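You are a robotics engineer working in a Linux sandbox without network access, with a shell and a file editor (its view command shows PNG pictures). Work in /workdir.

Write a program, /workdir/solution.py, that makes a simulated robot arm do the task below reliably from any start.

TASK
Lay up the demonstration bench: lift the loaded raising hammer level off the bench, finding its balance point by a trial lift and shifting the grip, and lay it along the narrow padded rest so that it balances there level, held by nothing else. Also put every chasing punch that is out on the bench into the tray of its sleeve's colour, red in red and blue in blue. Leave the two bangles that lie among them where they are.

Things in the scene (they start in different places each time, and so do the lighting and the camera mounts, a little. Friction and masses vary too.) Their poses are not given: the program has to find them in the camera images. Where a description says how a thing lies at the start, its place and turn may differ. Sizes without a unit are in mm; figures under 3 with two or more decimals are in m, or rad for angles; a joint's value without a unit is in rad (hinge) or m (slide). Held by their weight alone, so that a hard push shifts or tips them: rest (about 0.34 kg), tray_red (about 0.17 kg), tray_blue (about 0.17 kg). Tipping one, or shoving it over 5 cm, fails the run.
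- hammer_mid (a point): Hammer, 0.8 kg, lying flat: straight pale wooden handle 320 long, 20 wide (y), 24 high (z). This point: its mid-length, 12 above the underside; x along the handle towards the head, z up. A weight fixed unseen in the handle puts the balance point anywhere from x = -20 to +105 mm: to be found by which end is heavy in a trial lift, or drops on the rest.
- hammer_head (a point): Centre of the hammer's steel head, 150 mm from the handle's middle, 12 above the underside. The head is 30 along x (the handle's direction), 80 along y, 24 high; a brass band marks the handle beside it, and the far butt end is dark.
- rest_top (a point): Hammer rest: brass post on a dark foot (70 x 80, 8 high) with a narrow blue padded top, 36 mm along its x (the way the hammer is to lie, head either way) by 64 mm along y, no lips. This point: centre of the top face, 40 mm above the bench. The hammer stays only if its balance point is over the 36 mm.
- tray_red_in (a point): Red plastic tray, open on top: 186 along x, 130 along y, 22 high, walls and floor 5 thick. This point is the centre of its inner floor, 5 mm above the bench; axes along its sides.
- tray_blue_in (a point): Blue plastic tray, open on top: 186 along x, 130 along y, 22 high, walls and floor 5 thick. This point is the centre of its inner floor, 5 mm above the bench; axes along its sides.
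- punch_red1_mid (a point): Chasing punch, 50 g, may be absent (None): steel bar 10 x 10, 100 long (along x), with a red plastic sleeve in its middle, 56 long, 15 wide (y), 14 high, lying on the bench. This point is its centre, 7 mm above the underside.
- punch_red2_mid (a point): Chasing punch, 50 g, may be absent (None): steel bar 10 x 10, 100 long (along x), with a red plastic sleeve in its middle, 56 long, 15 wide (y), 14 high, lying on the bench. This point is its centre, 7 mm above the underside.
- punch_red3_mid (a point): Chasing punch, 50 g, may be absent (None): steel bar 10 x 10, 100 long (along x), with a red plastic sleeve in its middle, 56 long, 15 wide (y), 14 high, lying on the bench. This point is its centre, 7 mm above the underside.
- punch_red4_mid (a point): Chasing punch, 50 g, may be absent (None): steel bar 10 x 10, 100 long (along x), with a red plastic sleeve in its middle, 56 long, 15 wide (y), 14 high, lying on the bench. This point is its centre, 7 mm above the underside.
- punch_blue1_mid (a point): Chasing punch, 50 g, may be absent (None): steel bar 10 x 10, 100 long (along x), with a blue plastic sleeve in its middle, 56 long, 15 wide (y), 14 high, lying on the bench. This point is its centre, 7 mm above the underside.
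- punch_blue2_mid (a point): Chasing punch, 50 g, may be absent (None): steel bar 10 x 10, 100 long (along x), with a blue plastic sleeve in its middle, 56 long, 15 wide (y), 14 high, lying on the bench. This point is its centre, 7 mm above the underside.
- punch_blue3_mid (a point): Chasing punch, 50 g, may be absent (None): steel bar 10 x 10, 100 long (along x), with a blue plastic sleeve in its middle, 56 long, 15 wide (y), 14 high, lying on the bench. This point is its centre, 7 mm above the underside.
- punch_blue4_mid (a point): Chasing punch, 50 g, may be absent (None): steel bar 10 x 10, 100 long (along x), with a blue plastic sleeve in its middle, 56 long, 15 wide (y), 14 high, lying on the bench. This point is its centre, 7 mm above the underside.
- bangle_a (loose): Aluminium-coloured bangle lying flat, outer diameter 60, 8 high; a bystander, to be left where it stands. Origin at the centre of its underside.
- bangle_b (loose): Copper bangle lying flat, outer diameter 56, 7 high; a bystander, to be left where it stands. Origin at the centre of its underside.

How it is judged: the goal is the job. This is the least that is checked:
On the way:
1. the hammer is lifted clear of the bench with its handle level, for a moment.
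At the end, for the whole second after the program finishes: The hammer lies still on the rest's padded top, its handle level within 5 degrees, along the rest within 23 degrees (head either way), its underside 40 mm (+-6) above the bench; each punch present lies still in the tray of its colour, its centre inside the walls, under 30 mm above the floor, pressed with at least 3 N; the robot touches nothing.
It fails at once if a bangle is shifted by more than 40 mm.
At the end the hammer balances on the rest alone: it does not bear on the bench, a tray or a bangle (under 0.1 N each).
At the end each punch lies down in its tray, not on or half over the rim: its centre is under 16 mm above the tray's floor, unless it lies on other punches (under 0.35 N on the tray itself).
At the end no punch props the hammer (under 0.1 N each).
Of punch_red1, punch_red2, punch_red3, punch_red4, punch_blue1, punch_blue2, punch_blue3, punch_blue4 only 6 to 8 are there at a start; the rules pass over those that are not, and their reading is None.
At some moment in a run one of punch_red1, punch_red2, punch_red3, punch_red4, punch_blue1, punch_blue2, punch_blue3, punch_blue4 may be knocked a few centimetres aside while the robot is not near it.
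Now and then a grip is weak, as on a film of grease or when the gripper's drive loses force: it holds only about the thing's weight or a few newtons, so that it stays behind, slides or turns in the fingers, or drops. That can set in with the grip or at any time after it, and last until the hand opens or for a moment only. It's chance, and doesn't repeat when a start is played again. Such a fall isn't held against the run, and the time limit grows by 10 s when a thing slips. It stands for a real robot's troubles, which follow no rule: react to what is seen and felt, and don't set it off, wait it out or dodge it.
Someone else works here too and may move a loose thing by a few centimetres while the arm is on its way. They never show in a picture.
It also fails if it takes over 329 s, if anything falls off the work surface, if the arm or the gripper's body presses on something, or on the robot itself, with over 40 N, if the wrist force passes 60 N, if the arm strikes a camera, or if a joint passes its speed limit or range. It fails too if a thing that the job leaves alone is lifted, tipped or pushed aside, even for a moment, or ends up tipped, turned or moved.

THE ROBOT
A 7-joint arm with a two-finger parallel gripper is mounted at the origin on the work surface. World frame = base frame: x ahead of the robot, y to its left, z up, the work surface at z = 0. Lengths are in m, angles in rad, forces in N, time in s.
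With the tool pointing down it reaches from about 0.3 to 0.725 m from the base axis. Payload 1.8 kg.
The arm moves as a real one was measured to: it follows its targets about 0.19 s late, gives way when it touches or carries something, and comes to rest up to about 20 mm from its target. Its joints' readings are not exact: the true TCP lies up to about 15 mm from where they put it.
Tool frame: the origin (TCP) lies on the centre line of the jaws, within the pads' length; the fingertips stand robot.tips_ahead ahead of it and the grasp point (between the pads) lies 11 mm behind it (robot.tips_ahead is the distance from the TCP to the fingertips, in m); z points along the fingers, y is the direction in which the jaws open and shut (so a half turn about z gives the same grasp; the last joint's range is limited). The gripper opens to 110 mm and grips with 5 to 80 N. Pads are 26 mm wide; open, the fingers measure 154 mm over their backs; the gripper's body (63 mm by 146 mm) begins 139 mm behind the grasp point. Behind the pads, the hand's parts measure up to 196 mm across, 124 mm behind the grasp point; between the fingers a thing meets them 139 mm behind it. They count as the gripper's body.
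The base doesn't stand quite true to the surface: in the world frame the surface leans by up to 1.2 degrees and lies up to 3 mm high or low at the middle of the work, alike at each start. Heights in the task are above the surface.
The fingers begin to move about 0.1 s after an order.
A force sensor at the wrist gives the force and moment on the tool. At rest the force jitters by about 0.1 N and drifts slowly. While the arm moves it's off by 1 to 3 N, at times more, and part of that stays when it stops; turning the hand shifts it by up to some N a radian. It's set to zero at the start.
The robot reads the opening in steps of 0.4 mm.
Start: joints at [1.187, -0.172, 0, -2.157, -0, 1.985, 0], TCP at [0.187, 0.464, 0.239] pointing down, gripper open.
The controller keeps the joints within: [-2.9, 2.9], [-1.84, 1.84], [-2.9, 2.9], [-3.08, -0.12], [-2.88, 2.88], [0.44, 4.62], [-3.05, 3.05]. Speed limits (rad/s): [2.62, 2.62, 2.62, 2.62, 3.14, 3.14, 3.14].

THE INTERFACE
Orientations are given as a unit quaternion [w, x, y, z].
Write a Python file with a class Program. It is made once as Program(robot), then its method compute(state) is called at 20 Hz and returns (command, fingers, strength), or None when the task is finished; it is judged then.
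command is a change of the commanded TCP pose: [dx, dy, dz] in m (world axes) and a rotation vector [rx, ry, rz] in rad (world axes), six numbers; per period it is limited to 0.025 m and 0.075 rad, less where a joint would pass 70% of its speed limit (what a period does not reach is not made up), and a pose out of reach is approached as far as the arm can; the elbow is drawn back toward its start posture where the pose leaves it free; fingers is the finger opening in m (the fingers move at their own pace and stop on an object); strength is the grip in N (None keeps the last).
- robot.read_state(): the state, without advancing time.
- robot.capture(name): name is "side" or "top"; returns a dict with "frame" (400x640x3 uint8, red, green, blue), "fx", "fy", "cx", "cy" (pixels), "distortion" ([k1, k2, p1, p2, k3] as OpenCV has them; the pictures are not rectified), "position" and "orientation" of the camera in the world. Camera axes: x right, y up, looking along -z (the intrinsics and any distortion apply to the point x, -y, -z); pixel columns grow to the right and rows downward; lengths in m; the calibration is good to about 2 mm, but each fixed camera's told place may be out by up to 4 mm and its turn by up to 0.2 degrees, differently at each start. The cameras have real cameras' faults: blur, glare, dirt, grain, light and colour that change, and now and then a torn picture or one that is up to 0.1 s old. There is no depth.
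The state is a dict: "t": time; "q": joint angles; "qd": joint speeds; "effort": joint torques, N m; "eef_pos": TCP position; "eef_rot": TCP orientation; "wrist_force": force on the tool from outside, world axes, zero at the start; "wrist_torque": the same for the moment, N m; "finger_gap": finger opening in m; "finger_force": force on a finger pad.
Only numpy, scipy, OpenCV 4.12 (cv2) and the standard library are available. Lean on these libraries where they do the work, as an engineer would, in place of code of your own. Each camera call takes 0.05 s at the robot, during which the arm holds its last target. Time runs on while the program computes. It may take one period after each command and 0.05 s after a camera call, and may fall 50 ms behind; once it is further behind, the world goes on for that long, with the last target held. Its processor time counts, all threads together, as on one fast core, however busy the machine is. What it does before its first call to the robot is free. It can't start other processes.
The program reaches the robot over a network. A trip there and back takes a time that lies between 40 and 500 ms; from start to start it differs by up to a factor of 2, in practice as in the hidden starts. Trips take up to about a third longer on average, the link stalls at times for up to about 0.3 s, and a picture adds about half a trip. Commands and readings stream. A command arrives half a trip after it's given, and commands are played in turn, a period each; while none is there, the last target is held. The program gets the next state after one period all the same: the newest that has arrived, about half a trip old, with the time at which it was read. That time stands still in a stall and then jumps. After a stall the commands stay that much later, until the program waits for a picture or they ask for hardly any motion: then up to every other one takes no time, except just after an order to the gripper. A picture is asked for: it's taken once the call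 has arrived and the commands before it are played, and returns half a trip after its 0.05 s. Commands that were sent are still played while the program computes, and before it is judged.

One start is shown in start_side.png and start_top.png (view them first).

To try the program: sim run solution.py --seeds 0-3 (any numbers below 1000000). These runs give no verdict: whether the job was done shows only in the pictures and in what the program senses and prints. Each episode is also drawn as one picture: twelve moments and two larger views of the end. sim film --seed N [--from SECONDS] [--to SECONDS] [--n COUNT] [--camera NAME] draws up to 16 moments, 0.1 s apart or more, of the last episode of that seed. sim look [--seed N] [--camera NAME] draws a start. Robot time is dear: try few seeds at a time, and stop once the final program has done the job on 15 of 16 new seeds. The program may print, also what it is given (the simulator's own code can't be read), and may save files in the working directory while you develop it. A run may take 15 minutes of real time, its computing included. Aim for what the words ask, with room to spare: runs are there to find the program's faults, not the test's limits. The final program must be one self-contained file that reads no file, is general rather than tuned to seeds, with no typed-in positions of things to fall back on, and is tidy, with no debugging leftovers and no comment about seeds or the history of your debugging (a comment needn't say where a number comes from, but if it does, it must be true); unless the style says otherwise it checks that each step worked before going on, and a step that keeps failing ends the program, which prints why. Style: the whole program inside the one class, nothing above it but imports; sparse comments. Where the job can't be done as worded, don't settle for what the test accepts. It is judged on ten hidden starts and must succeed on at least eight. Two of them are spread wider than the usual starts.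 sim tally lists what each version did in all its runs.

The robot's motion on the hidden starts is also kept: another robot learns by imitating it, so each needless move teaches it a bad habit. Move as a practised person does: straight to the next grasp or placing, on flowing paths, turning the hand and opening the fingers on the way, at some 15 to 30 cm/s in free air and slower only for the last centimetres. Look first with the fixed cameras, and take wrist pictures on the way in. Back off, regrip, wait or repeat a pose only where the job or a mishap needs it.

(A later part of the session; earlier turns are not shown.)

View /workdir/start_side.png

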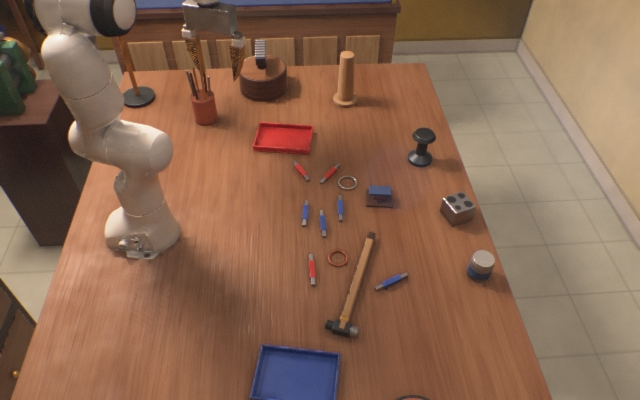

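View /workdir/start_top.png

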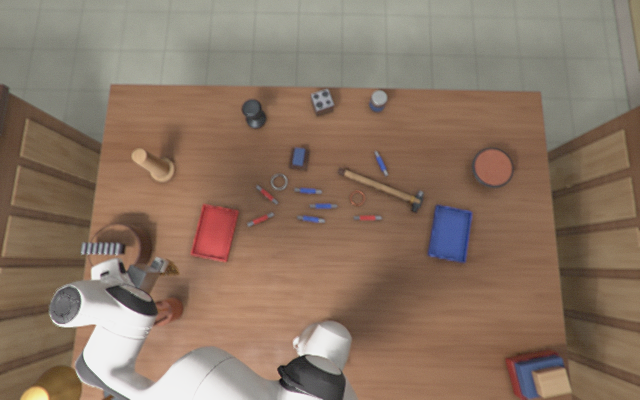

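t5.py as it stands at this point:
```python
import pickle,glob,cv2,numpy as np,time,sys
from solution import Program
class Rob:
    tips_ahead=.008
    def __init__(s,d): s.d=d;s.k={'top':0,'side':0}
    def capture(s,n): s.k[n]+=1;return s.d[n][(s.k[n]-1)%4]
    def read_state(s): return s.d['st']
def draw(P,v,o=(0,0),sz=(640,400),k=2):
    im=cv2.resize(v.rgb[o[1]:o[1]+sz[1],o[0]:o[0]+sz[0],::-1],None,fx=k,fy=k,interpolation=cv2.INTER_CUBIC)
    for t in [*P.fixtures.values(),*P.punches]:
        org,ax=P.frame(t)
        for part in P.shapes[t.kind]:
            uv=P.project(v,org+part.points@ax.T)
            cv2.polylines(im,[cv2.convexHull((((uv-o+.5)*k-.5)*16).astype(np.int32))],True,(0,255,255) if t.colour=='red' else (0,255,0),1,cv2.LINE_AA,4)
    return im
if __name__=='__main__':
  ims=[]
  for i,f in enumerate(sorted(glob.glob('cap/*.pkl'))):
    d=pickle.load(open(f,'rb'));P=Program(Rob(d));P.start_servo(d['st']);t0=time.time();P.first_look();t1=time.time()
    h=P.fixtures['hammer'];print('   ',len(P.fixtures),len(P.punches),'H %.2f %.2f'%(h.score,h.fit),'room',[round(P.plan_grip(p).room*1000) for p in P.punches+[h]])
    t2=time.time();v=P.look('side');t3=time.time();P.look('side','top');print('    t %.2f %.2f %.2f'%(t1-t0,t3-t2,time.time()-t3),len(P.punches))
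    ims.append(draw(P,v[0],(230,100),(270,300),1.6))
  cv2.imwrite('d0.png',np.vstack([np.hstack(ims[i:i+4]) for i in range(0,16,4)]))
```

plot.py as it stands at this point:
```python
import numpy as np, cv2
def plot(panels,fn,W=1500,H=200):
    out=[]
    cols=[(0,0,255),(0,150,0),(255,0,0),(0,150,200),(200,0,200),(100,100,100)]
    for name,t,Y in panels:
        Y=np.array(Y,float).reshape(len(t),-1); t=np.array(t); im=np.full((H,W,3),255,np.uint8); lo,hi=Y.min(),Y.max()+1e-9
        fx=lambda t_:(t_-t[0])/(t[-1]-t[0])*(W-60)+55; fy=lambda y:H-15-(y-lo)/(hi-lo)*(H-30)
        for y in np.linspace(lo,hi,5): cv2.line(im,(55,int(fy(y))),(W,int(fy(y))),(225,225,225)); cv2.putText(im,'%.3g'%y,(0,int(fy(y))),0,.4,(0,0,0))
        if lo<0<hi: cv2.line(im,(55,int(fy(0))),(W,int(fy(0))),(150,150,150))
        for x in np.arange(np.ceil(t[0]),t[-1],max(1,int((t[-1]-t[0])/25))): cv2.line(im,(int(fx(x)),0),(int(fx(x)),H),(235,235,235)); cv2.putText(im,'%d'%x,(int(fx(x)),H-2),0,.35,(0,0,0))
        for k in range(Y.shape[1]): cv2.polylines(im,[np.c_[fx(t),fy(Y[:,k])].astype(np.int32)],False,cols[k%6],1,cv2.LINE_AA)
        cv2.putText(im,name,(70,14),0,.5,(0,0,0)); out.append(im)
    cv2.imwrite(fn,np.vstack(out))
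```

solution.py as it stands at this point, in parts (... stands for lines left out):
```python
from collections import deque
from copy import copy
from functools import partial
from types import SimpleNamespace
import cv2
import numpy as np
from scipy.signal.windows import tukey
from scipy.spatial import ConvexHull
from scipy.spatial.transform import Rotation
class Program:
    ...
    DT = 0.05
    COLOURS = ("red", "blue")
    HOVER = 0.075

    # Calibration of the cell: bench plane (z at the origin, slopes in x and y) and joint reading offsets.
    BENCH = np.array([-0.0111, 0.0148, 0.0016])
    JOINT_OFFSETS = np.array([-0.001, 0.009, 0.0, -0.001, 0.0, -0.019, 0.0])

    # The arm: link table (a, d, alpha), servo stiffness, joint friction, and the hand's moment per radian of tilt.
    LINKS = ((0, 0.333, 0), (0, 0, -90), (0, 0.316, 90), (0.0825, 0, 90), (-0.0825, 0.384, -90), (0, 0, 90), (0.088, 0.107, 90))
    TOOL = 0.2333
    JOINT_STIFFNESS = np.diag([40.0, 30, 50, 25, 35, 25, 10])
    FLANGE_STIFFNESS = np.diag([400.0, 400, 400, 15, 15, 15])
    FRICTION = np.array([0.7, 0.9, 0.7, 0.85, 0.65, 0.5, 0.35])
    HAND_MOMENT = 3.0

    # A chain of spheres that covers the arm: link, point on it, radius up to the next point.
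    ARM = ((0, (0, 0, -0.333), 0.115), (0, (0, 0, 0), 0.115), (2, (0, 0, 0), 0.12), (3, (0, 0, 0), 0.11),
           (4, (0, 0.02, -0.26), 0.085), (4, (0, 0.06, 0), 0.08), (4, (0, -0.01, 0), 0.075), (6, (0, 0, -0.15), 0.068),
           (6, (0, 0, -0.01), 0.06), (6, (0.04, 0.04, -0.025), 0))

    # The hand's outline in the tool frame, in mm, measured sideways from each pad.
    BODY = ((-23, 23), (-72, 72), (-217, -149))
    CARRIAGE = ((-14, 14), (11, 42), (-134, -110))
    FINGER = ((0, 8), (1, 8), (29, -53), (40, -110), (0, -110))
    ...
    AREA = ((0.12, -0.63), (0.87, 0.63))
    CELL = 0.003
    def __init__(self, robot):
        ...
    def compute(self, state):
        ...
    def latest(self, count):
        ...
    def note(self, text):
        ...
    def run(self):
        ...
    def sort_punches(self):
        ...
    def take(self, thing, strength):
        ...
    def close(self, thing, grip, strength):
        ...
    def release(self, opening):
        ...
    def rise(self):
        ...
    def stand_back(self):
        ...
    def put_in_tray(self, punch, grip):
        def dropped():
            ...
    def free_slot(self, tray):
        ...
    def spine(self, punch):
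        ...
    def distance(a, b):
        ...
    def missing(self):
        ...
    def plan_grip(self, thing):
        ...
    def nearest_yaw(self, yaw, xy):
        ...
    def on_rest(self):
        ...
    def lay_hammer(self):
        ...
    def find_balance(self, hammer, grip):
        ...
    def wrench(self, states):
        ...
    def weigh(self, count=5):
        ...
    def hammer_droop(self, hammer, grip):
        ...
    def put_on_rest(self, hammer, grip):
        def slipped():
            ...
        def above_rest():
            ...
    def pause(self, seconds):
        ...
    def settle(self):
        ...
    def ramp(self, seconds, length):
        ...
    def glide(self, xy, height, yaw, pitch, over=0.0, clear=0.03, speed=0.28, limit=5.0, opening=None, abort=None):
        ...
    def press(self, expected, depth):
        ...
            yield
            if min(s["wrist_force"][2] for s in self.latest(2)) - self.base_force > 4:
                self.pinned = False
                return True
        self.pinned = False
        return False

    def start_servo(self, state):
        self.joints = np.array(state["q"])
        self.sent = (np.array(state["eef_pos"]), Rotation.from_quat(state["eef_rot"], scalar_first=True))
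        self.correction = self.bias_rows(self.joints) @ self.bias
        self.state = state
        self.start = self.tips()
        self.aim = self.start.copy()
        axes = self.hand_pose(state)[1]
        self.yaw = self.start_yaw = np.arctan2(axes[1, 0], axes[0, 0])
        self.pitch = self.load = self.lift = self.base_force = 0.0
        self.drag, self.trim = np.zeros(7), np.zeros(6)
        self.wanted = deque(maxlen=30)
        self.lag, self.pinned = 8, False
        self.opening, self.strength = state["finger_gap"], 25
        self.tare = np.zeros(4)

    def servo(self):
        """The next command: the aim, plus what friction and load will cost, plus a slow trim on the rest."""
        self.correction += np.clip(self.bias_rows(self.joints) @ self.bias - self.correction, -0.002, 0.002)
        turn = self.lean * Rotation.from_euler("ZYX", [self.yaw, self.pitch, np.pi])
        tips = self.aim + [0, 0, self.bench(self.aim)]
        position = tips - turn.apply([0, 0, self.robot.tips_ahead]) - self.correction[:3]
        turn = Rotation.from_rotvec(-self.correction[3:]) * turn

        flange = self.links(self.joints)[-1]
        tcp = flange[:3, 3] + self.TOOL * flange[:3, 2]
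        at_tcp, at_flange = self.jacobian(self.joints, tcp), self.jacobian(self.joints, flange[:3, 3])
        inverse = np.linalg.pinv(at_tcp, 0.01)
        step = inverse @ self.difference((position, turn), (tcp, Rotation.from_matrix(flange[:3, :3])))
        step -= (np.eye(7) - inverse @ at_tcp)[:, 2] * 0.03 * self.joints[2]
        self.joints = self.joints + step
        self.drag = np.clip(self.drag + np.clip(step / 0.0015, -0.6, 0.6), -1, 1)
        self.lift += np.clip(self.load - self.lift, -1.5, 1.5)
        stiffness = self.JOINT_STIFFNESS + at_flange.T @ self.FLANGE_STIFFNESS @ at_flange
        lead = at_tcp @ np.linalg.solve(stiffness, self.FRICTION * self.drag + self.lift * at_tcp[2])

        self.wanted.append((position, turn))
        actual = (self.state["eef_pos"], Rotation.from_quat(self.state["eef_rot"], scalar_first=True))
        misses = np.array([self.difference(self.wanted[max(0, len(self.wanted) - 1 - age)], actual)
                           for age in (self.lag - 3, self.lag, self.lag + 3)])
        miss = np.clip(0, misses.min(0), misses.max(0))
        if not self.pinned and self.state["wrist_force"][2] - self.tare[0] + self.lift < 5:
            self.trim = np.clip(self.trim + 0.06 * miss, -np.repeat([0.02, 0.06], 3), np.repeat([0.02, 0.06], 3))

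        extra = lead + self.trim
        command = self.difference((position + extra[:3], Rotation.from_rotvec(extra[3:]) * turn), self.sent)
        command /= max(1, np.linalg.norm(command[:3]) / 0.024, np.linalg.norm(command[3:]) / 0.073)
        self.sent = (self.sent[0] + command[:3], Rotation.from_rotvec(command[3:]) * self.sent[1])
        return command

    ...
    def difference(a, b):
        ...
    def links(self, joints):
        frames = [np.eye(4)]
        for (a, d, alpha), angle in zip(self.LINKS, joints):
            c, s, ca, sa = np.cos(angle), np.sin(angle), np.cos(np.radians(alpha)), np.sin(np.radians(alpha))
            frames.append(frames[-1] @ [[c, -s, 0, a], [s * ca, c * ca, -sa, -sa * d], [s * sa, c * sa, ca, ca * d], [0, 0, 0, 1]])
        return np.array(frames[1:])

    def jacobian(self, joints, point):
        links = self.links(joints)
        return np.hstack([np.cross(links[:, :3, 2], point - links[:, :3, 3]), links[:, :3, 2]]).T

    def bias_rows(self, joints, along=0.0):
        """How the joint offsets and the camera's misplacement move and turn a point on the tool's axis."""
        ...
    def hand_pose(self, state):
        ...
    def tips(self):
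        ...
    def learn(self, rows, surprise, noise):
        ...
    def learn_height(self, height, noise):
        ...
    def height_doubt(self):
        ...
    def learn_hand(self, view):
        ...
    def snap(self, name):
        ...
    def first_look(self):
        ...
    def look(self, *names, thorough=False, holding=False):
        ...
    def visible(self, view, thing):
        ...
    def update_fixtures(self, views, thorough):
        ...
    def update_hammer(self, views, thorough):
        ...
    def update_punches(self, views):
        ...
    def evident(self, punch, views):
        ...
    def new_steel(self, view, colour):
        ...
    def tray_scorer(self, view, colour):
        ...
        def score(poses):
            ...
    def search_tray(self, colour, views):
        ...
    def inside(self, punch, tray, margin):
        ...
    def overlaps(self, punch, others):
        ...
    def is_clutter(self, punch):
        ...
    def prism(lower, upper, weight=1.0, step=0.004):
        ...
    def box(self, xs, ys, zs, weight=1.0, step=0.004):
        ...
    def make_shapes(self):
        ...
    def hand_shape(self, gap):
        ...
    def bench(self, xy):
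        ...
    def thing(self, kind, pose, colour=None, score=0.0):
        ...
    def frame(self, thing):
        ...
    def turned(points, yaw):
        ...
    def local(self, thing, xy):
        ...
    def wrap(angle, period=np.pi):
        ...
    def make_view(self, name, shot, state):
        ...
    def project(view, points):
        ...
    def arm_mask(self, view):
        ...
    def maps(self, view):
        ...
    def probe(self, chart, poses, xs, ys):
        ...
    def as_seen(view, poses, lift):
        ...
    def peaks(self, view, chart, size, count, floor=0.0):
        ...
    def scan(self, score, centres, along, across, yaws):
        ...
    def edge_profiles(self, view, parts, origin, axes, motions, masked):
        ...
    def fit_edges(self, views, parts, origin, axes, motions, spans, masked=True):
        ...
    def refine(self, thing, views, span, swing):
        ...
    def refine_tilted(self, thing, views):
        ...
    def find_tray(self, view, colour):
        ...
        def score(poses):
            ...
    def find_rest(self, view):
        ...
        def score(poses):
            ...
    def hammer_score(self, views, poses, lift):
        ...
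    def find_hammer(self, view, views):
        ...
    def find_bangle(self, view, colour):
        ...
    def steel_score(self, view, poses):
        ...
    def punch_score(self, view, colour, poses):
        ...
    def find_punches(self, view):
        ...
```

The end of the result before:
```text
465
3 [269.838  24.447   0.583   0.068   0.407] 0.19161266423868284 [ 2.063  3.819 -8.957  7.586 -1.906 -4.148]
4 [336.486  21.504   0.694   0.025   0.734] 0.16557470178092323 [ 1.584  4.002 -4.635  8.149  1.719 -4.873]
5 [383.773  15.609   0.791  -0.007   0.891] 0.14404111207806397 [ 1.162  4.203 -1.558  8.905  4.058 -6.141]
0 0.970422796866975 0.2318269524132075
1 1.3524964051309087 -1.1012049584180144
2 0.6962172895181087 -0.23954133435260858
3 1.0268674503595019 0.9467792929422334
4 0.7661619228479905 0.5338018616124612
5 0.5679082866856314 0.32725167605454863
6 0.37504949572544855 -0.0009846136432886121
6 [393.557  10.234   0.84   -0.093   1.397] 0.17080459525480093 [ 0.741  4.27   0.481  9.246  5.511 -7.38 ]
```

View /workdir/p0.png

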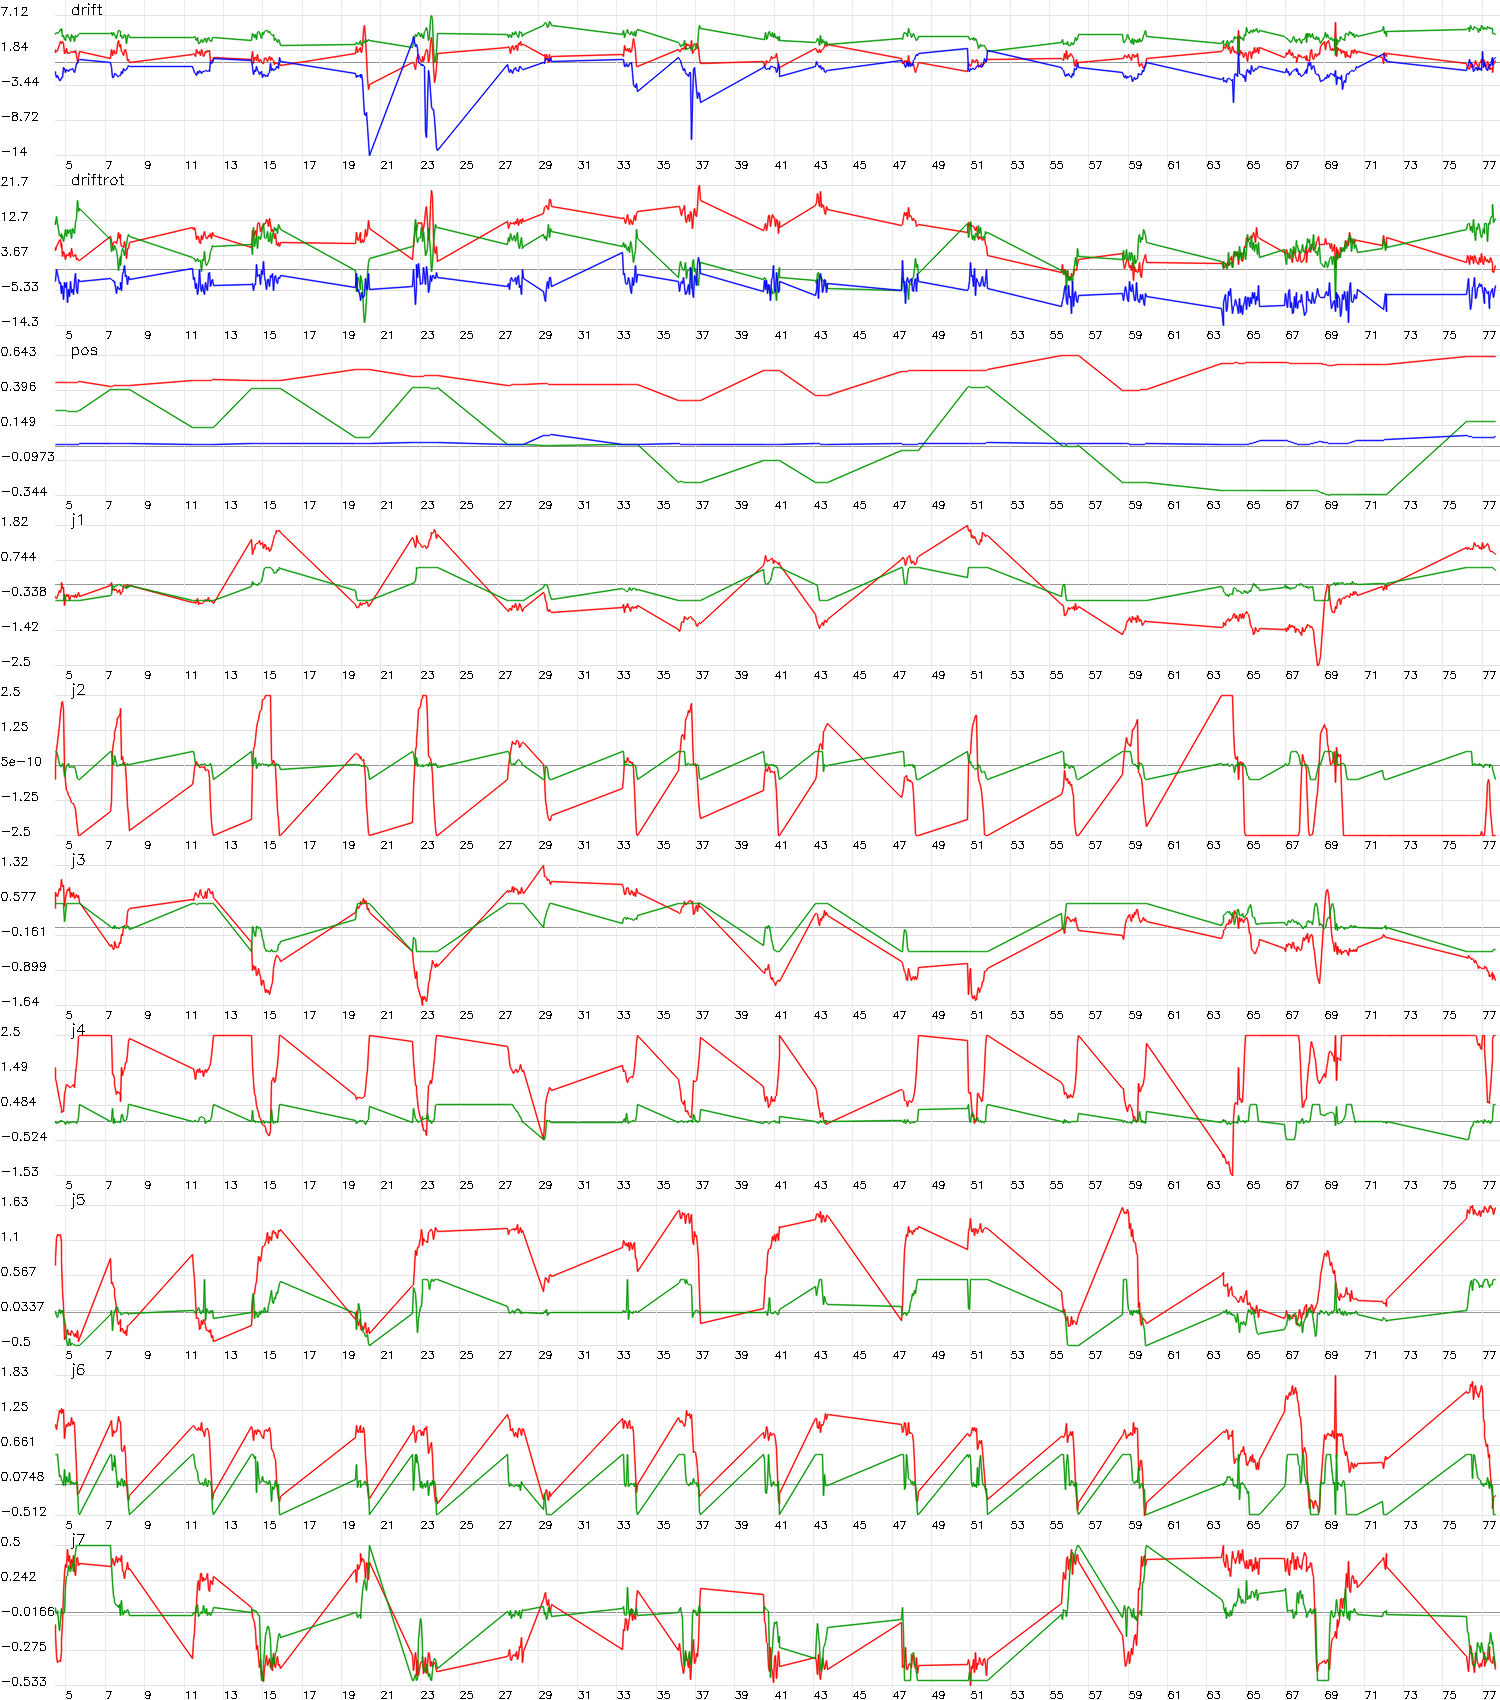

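```bash
cd /workdir; cat > armsim.py <<'E'
import pickle,sys,numpy as np
from t5 import *; from plot import plot
from scipy.spatial.transform import Rotation as R
np.set_printoptions(precision=2,suppress=True,linewidth=170)
P0=Program(Rob(None));Q0=np.array([1.187,-0.172,0,-2.157,0,1.985,0])
X0=np.r_[.9,1.2,.7,1.,.76,.57,.38, 4.,5.,.15, 0.,0.,0.,0.,0.,0., 1.,1.,1.]
class Arm:
    def __init__(s,q,x=X0,kick=Q0):
        s.q=q.copy();s.qd=np.zeros(7);s.qc=kick.copy();s.x=x;s.f=np.zeros(7);s.p,s.R=s.fk(s.qc)
    def fk(s,q):
        F=P0.links(q)[-1];return F[:3,3]+P0.TOOL*F[:3,2],R.from_matrix(F[:3,:3])
    def ik(s,c):
        s.p=s.p+c[:3];s.R=R.from_rotvec(c[3:])*s.R;q=s.qc
        for it in range(2):
            p,Rr=s.fk(q);J=P0.jacobian(q,p);Ji=np.linalg.pinv(J);q=q+Ji@P0.difference((s.p,s.R),(p,Rr))-(it==0)*(np.eye(7)-Ji@J)[:,2]*.03*q[2]
        return q
    def step(s,q1,load=0,n=5):
        x=s.x;F=P0.links(s.q);J=P0.jacobian(s.q,F[-1,:3,3]);Je=P0.jacobian(s.q,F[3,:3,3])[:3]*(np.arange(7)<3)
        K=P0.JOINT_STIFFNESS*x[16]+J.T@P0.FLANGE_STIFFNESS@J;D=np.diag([4,6,5,5,3,2,1.])*x[17]+J.T@np.diag([37,37,37,2,2,2.])@J*x[18]
        M=x[7]*J[:3].T@J[:3]+x[8]*Je.T@Je+abs(x[9])*np.eye(7);dt=.05/n
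        b=np.r_[x[10]+x[11]*s.q[0],x[12],0,x[13],x[14],0,0]+(x[15]+load)*J[2]
        A=np.linalg.inv(M+dt*D);a=np.diag(A);q0=s.qc
        for k in range(n):
            qc=q0+(q1-q0)*(k+1)/n
            v=A@(M@s.qd+dt*(K@(qc-s.q)-b+s.f))
            for it in range(3):
                for j in range(7):
                    nf=min(x[j],max(-x[j],s.f[j]-v[j]/a[j]/dt));v+=A[j]*((nf-s.f[j])*dt);s.f[j]=nf
            s.qd=v;s.q=s.q+dt*v
        s.qc=q1
if __name__=='__main__':
    from scipy.optimize import least_squares
    from multiprocessing import Pool
    segs=[]
    for f in sys.argv[1:]:
        L=pickle.load(open(f,'rb'))[0];t=np.array([l[0]['t'] for l in L]);A=Arm(L[0][0]['q']);prev=(L[0][0]['eef_pos'],R.from_quat(L[0][0]['eef_rot'],scalar_first=True));QC=[]
        for l in L: A.qc=A.ik(P0.difference(l[7],prev));prev=l[7];QC.append(A.qc)
        br=np.r_[0,np.nonzero(np.diff(t)>.3)[0]+1,len(L)]
        for a,b in zip(br,br[1:]):
            if b-a>60 and np.ptp(t[a:b]-np.arange(b-a)*.05)<.09 and t[a]<62: segs.append((L[a:b],QC[a-1 if a else 0],QC[a:b]))
    print(len(segs),sum(len(s[0]) for s in segs))
    def res(x):
        o=[]
        for L,qc0,QC in segs:
            A=Arm(L[0][0]['q'],x,qc0);ps=[]
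            for l,qc in zip(L,QC): A.step(qc,n=3);p,Rr=A.fk(A.q);ps.append(np.r_[p,.3*Rr.as_matrix()[:2,2]])
            ps=np.array(ps);tt=np.array([l[0]['t'] for l in L]);act=np.array([np.r_[l[0]['eef_pos'],.3*R.from_quat(l[0]['eef_rot'],scalar_first=True).as_matrix()[:2,2]] for l in L])
            free=np.convolve([abs(l[0]['wrist_force'][2])>2.5 for l in L],np.ones(9),'same')==0
            ts=(tt-tt[0])/.05;e=[(np.array([np.interp(ts-d,np.arange(len(L)),c) for c in ps.T]).T-act)*free[:,None] for d in np.arange(3,8,.1)]
            o.append(min(e,key=lambda z:(z**2).sum()))
        return np.vstack(o)*1000
    print(res(X0).std(0))
    sc=np.r_[[.1]*7,1,1,.05,[.2]*5,1,.1,.1,.1];x=X0.copy()
    for it in range(4):
        with Pool(4) as pool: r=pool.map(res,[x]+[x+np.eye(len(x))[j]*sc[j]*.3 for j in range(len(x))])
        Jm=np.array([(a-r[0]).ravel()/.3 for a in r[1:]]).T;w=1/np.sqrt(1+r[0].ravel()**2/4)
        x=x+sc*np.linalg.solve((Jm.T*w)@Jm+30*np.eye(len(x)),-(Jm.T*w)@r[0].ravel());print(r[0].std(0),x)
    print(res(x).std(0));np.save('arm.npy',x)
E
time python3 armsim.py log/r218717632.pkl log/r218750101.pkl
```

```text
12 1607
[1.94 2.83 3.06 1.61 1.53]
[1.94 2.83 3.06 1.61 1.53] [ 0.76  1.11  0.63  0.88  0.78  0.61  0.36  4.27  4.51  0.09  0.02  0.27  0.15 -0.11  0.05  3.99  0.97  1.15  1.03]
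[0.75 2.   1.19 0.51 0.69] [ 0.77  1.1   0.64  0.87  0.79  0.61  0.41  4.52  4.94  0.07  0.04  0.5   0.39 -0.28  0.07  4.54  0.96  1.16  1.04]
[0.73 1.94 1.19 0.45 0.62] [ 0.8   1.09  0.66  0.86  0.79  0.6   0.45  4.56  5.22  0.07  0.07  0.64  0.51 -0.38  0.08  4.76  0.96  1.18  1.05]
[0.72 1.91 1.2  0.44 0.6 ] [ 0.82  1.08  0.66  0.86  0.78  0.59  0.46  4.64  5.3   0.06  0.06  0.73  0.58 -0.44  0.08  4.87  0.94  1.16  1.06]
[0.71 1.91 1.2  0.43 0.59]

real	0m25.651s
user	1m15.204s
sys	0m0.495s
```

```bash
cd /workdir; python3 - <<'E'
s=open('solution.py').read()
def rep(a,b):
    global s
    assert s.count(a)>=1,a
    s=s.replace(a,b)
def between(a,b,new):
    global s
    i=s.index(a);j=s.index(b,i);s=s[:i]+new+s[j:]
between("    # The arm: link table","    # A chain of spheres",'''    # The arm: link table (a, d, alpha), start joints, and a model of how it gives way.
    LINKS = ((0, 0.333, 0), (0, 0, -90), (0, 0.316, 90), (0.0825, 0, 90), (-0.0825, 0.384, -90), (0, 0, 90), (0.088, 0.107, 90))
    TOOL = 0.2333
    START = (1.187, -0.172, 0, -2.157, 0, 1.985, 0)
    STIFFNESS = np.diag([40.0, 30, 50, 25, 35, 25, 10]), np.diag([400.0, 400, 400, 15, 15, 15])
    DAMPING = np.diag([4.6, 7, 5.8, 5.8, 3.5, 2.3, 1.2]), np.diag([39.0, 39, 39, 2, 2, 2])
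    INERTIA = np.diag([0.4, 0.6, 0.1, 0.06, 0.06, 0.06, 0.06]), np.diag([4.6, 4.6, 4.6, 0, 0, 0])
    FRICTION = np.array([0.8, 1.05, 0.65, 0.85, 0.75, 0.58, 0.4])
    CABLE_SPRING = np.array([0.7, 0, 0, 0, 0, 0, 0])
    SAG = 4.0
    HAND_MOMENT = 3.0
    TL,KA,KG,EPS,RATE=0.13,1.,0.06,0.0015,0.6

''')
between("    def start_servo","        self.correction = self.bias_rows",'''    def start_servo(self, state):
        self.joints = np.array(state["q"])
        self.sent = self.tool_pose(self.START)
''')
rep("self.drag, self.trim = np.zeros(7), np.zeros(6)","self.drag, self.rate, self.trim = np.zeros(7), np.zeros(7), np.zeros(6)")
between("        flange = self.links(self.joints)[-1]\n        tcp =","        extra = lead",'''        reached = self.tool_pose(self.joints)
        at_tcp = self.jacobian(self.joints, reached[0])
        at_flange = self.jacobian(self.joints, reached[0] - reached[1].apply([0, 0, self.TOOL]))
        inverse = np.linalg.pinv(at_tcp, 0.01)
        step = inverse @ self.difference((position, turn), reached)
        step -= (np.eye(7) - inverse @ at_tcp)[:, 2] * 0.03 * self.joints[2]
        self.joints = self.joints + step
        change = 0.6 * (step / self.DT - self.rate)
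        self.rate = self.rate + change
        self.drag = np.clip(self.drag + np.clip(step / self.EPS, -self.RATE, self.RATE), -1, 1)
        self.lift += np.clip(self.load - self.lift, -1.5, 1.5)
        stiffness, damping, inertia = (joint + at_flange.T @ flange @ at_flange
                                       for joint, flange in (self.STIFFNESS, self.DAMPING, self.INERTIA))
        torque = (self.FRICTION * self.drag + self.CABLE_SPRING * self.joints + (self.SAG + self.lift) * at_tcp[2]
                  + (damping - self.TL * stiffness) @ self.rate + self.KA * inertia @ np.clip(change / self.DT, -2, 2))
        lead = at_tcp @ np.linalg.solve(stiffness, torque)

        self.wanted.append((position, turn))
        actual = (self.state["eef_pos"], Rotation.from_quat(self.state["eef_rot"], scalar_first=True))
        misses = np.array([self.difference(self.wanted[max(0, len(self.wanted) - 1 - age)], actual)
                           for age in (self.lag - 4, self.lag, self.lag + 6)])
        miss = np.clip(0, misses.min(0), misses.max(0))
        fresh = self.state["t"] > self.latest(2)[0]["t"]
        if fresh and not self.pinned and self.state["wrist_force"][2] - self.tare[0] + self.lift < 3:
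            bound = np.repeat([0.005, 0.02], 3)
            self.trim = np.clip(self.trim + self.KG * np.clip(miss, -bound, bound), -4 * bound, 4 * bound)

''')
rep('''    def jacobian(self''','''    def tool_pose(self, joints):
        flange = self.links(joints)[-1]
        return flange[:3, 3] + self.TOOL * flange[:3, 2], Rotation.from_matrix(flange[:3, :3])

    def jacobian(self''')
open('solution.py','w').write(s)
E
sed -i 's/P0.JOINT_STIFFNESS/P0.STIFFNESS[0]/; s/P0.FLANGE_STIFFNESS/P0.STIFFNESS[1]/' armsim.py
cat > tune.py <<'E'
from armsim import *
from multiprocessing import Pool
X=np.load('arm.npy')
def run(kw,show=False):
    P=Program(Rob(None))
    for k,v in kw.items(): setattr(P,k,v)
    rng=np.random.default_rng(0);A=Arm(np.array([1.187,-.1709,0,-2.1642,0,1.9847,0]),X);E=[];T=[];H=[]
    def true():
        st=P.state;P.state=H[-1];r=P.tips();P.state=st;return r
    def job():
        for i in range(14):
            xy=np.array([rng.uniform(.42,.68),rng.uniform(-.25,.25)])
            yield from P.glide(xy,.075,P.nearest_yaw(rng.uniform(0,3.14),xy),0)
            yield from P.pause(.55);a=true()-P.aim
            yield from P.glide(xy+rng.normal(0,.0015,2),.003,P.yaw,0)
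            yield from P.pause(.4);b=true()-P.aim
            yield from P.pause(.2)
            xy=np.array([rng.uniform(.3,.58),rng.choice([-.38,.38])])
            yield from P.glide(xy,.013,P.nearest_yaw(1.57,xy),0,over=.075,clear=.035)
            yield from P.pause(.35);E.append(np.r_[a,b,true()-P.aim])
            yield from P.pause(.5)
    P.job=job();Q=[A.qc]*2;k=0
    while 1:
        p,Rr=A.fk(A.q);H.append(dict(t=k*.05,q=A.q,qd=A.qd,eef_pos=p,eef_rot=Rr.as_quat(scalar_first=True),wrist_force=np.zeros(3),finger_gap=.1));k+=1
        r=P.compute(H[max(0,len(H)-3)])
        if r is None: break
        qc=A.qc;A.qc=Q[-1];Q.append(A.ik(r[0]));A.qc=qc;A.step(Q[-3],n=4);T.append(np.r_[P.aim,true()])
    E=np.array(E)*1000;T=np.array(T)
    if show: t=np.arange(len(T))*.05;plot([('z',t[:500],T[:500,[2,5]]),('e',t[:500],(T[:,3:]-np.roll(T[:,:3],5,0))[:500].clip(-.01,.01))],'p0.png',H=300)
    return kw,np.sqrt((E**2).mean(0)),abs(E).max(0)[3:],k*.05
if __name__=='__main__':
    C=eval(sys.argv[1])
    for r in Pool(4).map(run,C): print(*r)
E
python3 tune.py "[{},{'KA':0},{'KA':.5},{'TL':.1},{'TL':.16},{'TL':.19},{'KG':.03},{'KG':.1},{'EPS':.0005},{'EPS':.004},{'RATE':.3},{'RATE':1},{'FRICTION':P0.FRICTION*.8},{'FRICTION':P0.FRICTION*.6},{'TL':.16,'KA':.5},{'TL':.1,'KA':.5}]"
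```

```text
{} [2.11 2.88 0.47 0.38 0.78 0.79 3.1  1.99 0.64] [0.97 1.71 2.04 5.2  4.77 1.2 ] 114.80000000000001
{'KA': 0} [1.95 2.21 0.68 0.41 0.78 2.33 2.03 1.24 2.54] [0.95 1.59 2.96 4.08 2.69 3.19] 114.80000000000001
{'KA': 0.5} [2.18 1.87 0.4  0.38 0.82 0.99 2.76 1.59 0.96] [0.91 1.61 1.97 4.62 3.93 1.37] 114.80000000000001
{'TL': 0.1} [1.31 2.22 0.31 0.3  0.68 0.59 2.01 1.59 0.44] [0.55 1.45 1.73 3.26 4.14 0.7 ] 114.80000000000001
{'TL': 0.16} [2.65 3.05 0.67 0.63 0.82 1.04 3.89 2.32 0.82] [1.44 1.44 2.44 6.17 5.36 1.55] 114.80000000000001
{'TL': 0.19} [3.2  3.02 0.87 0.99 0.93 1.35 4.56 2.56 0.98] [1.92 1.68 2.87 6.61 5.76 1.75] 114.80000000000001
{'KG': 0.03} [1.4  1.82 0.56 0.62 1.13 0.56 2.65 1.89 0.7 ] [1.26 2.57 1.43 4.13 3.71 1.36] 114.80000000000001
{'KG': 0.1} [1.86 3.73 0.51 1.09 1.23 1.05 2.93 1.85 0.56] [2.19 2.09 2.32 4.55 3.43 1.08] 114.80000000000001
{'EPS': 0.0005} [2.25 3.11 0.69 0.6  0.84 1.01 3.18 2.38 0.94] [1.26 1.24 2.63 5.46 5.07 1.66] 114.80000000000001
{'EPS': 0.004} [1.11 1.72 0.41 0.35 0.69 0.75 2.13 1.9  0.5 ] [0.94 1.83 1.8  3.46 4.33 0.83] 114.80000000000001
{'RATE': 0.3} [1.66 2.42 0.47 0.39 0.8  0.81 2.9  1.94 0.62] [0.84 1.96 2.09 4.54 4.5  0.96] 114.80000000000001
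{'RATE': 1} [2.16 2.92 0.49 0.39 0.79 0.78 3.1  2.   0.64] [1.   1.73 2.04 5.3  4.8  1.16] 114.80000000000001
{'FRICTION': array([0.64, 0.84, 0.52, 0.68, 0.6 , 0.46, 0.32])} [2.67 3.45 0.7  0.72 1.08 0.91 4.33 2.85 0.84] [1.58 2.14 1.63 6.91 6.15 1.72] 114.80000000000001
{'FRICTION': array([0.48, 0.63, 0.39, 0.51, 0.45, 0.35, 0.24])} [3.34 3.77 1.02 1.26 1.29 1.5  5.53 3.6  1.24] [2.13 2.74 2.6  8.25 6.37 2.25] 114.80000000000001
{'TL': 0.16, 'KA': 0.5} [2.75 2.21 0.38 0.47 0.84 1.19 3.55 1.86 1.02] [1.35 1.54 2.28 5.66 4.57 1.6 ] 114.80000000000001
{'TL': 0.1, 'KA': 0.5} [1.33 1.62 0.53 0.48 0.84 1.   1.82 1.4  1.17] [0.83 2.14 1.76 3.1  3.08 1.48] 114.80000000000001
```

```bash
cd /workdir; python3 tune.py "[dict(TL=a,KA=b,EPS=c,KG=g,FRICTION=P0.FRICTION*f) for a in(.07,.1) for b in(.6,.8) for c in(.003,) for g in(.03,.05) for f in(1,1.1)]" | cut -c1-50,100-
```

```text
{'TL': 0.07, 'KA': 0.6, 'EPS': 0.003, 'KG': 0.03, 0.58, 0.4 ])} [0.66 1.39 0.59 0.33 0.73 1.22 0.39 1.31 1.12] [0.85 1.99 2.18 1.04 3.93 1.62] 114.80000000000001
{'TL': 0.07, 'KA': 0.6, 'EPS': 0.003, 'KG': 0.03, 0.64, 0.44])} [0.82 1.67 0.58 0.4  0.68 1.61 0.53 1.47 1.39] [0.72 1.99 2.49 1.08 4.24 1.92] 114.80000000000001
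{'TL': 0.07, 'KA': 0.6, 'EPS': 0.003, 'KG': 0.05, 0.58, 0.4 ])} [0.74 1.9  0.7  0.34 0.49 1.26 0.43 1.51 1.3 ] [0.78 1.29 2.08 1.28 4.41 1.89] 114.80000000000001
{'TL': 0.07, 'KA': 0.6, 'EPS': 0.003, 'KG': 0.05, 0.64, 0.44])} [1.11 2.19 0.69 0.53 0.4  1.69 0.68 1.61 1.6 ] [0.87 1.12 2.43 1.31 4.67 2.22] 114.80000000000001
{'TL': 0.07, 'KA': 0.8, 'EPS': 0.003, 'KG': 0.03, 0.58, 0.4 ])} [0.39 0.54 0.39 0.31 0.78 0.57 0.43 0.81 0.51] [0.83 1.78 1.55 0.67 1.96 0.87] 114.80000000000001
{'TL': 0.07, 'KA': 0.8, 'EPS': 0.003, 'KG': 0.03, 0.64, 0.44])} [0.55 0.77 0.33 0.29 0.8  0.84 0.39 0.92 0.75] [0.75 1.98 1.84 0.84 2.47 1.16] 114.80000000000001
{'TL': 0.07, 'KA': 0.8, 'EPS': 0.003, 'KG': 0.05, 0.58, 0.4 ])} [0.41 0.97 0.5  0.31 0.69 0.6  0.49 1.19 0.59] [0.82 1.73 1.59 1.   2.79 1.05] 114.80000000000001
{'TL': 0.07, 'KA': 0.8, 'EPS': 0.003, 'KG': 0.05, 0.64, 0.44])} [0.72 1.17 0.44 0.36 0.62 0.9  0.44 1.22 0.86] [0.88 1.95 1.9  0.84 3.23 1.34] 114.80000000000001
{'TL': 0.1, 'KA': 0.6, 'EPS': 0.003, 'KG': 0.03, '.58, 0.4 ])} [0.7  0.79 0.36 0.5  0.93 0.72 1.2  1.18 0.74] [1.09 2.09 1.63 2.41 2.49 0.97] 114.80000000000001
{'TL': 0.1, 'KA': 0.6, 'EPS': 0.003, 'KG': 0.03, '.64, 0.44])} [0.45 0.95 0.34 0.37 0.78 1.04 0.66 1.04 0.98] [1.07 2.06 1.89 1.5  2.58 1.23] 114.80000000000001
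{'TL': 0.1, 'KA': 0.6, 'EPS': 0.003, 'KG': 0.05, '.58, 0.4 ])} [0.91 1.19 0.44 0.47 0.8  0.78 1.39 1.47 0.83] [0.78 2.28 1.64 2.76 3.07 1.05] 114.80000000000001
{'TL': 0.1, 'KA': 0.6, 'EPS': 0.003, 'KG': 0.05, '.64, 0.44])} [0.58 1.2  0.4  0.35 0.57 1.12 0.79 1.29 1.09] [0.94 1.53 1.91 1.94 3.13 1.35] 114.80000000000001
{'TL': 0.1, 'KA': 0.8, 'EPS': 0.003, 'KG': 0.03, '.58, 0.4 ])} [0.63 0.8  0.24 0.5  0.96 0.46 1.32 1.12 0.37] [1.03 2.73 1.28 2.34 2.7  0.73] 114.80000000000001
{'TL': 0.1, 'KA': 0.8, 'EPS': 0.003, 'KG': 0.03, '.64, 0.44])} [0.4  0.62 0.24 0.4  0.86 0.66 0.76 0.83 0.56] [1.08 2.15 1.5  1.48 1.9  0.87] 114.80000000000001
{'TL': 0.1, 'KA': 0.8, 'EPS': 0.003, 'KG': 0.05, '.58, 0.4 ])} [0.84 1.18 0.33 0.4  0.77 0.53 1.48 1.42 0.38] [0.75 1.93 1.44 2.78 3.57 0.73] 114.80000000000001
{'TL': 0.1, 'KA': 0.8, 'EPS': 0.003, 'KG': 0.05, '.64, 0.44])} [0.53 0.87 0.3  0.36 0.82 0.75 0.86 1.22 0.59] [0.98 2.01 1.63 1.91 2.78 0.83] 114.80000000000001
```

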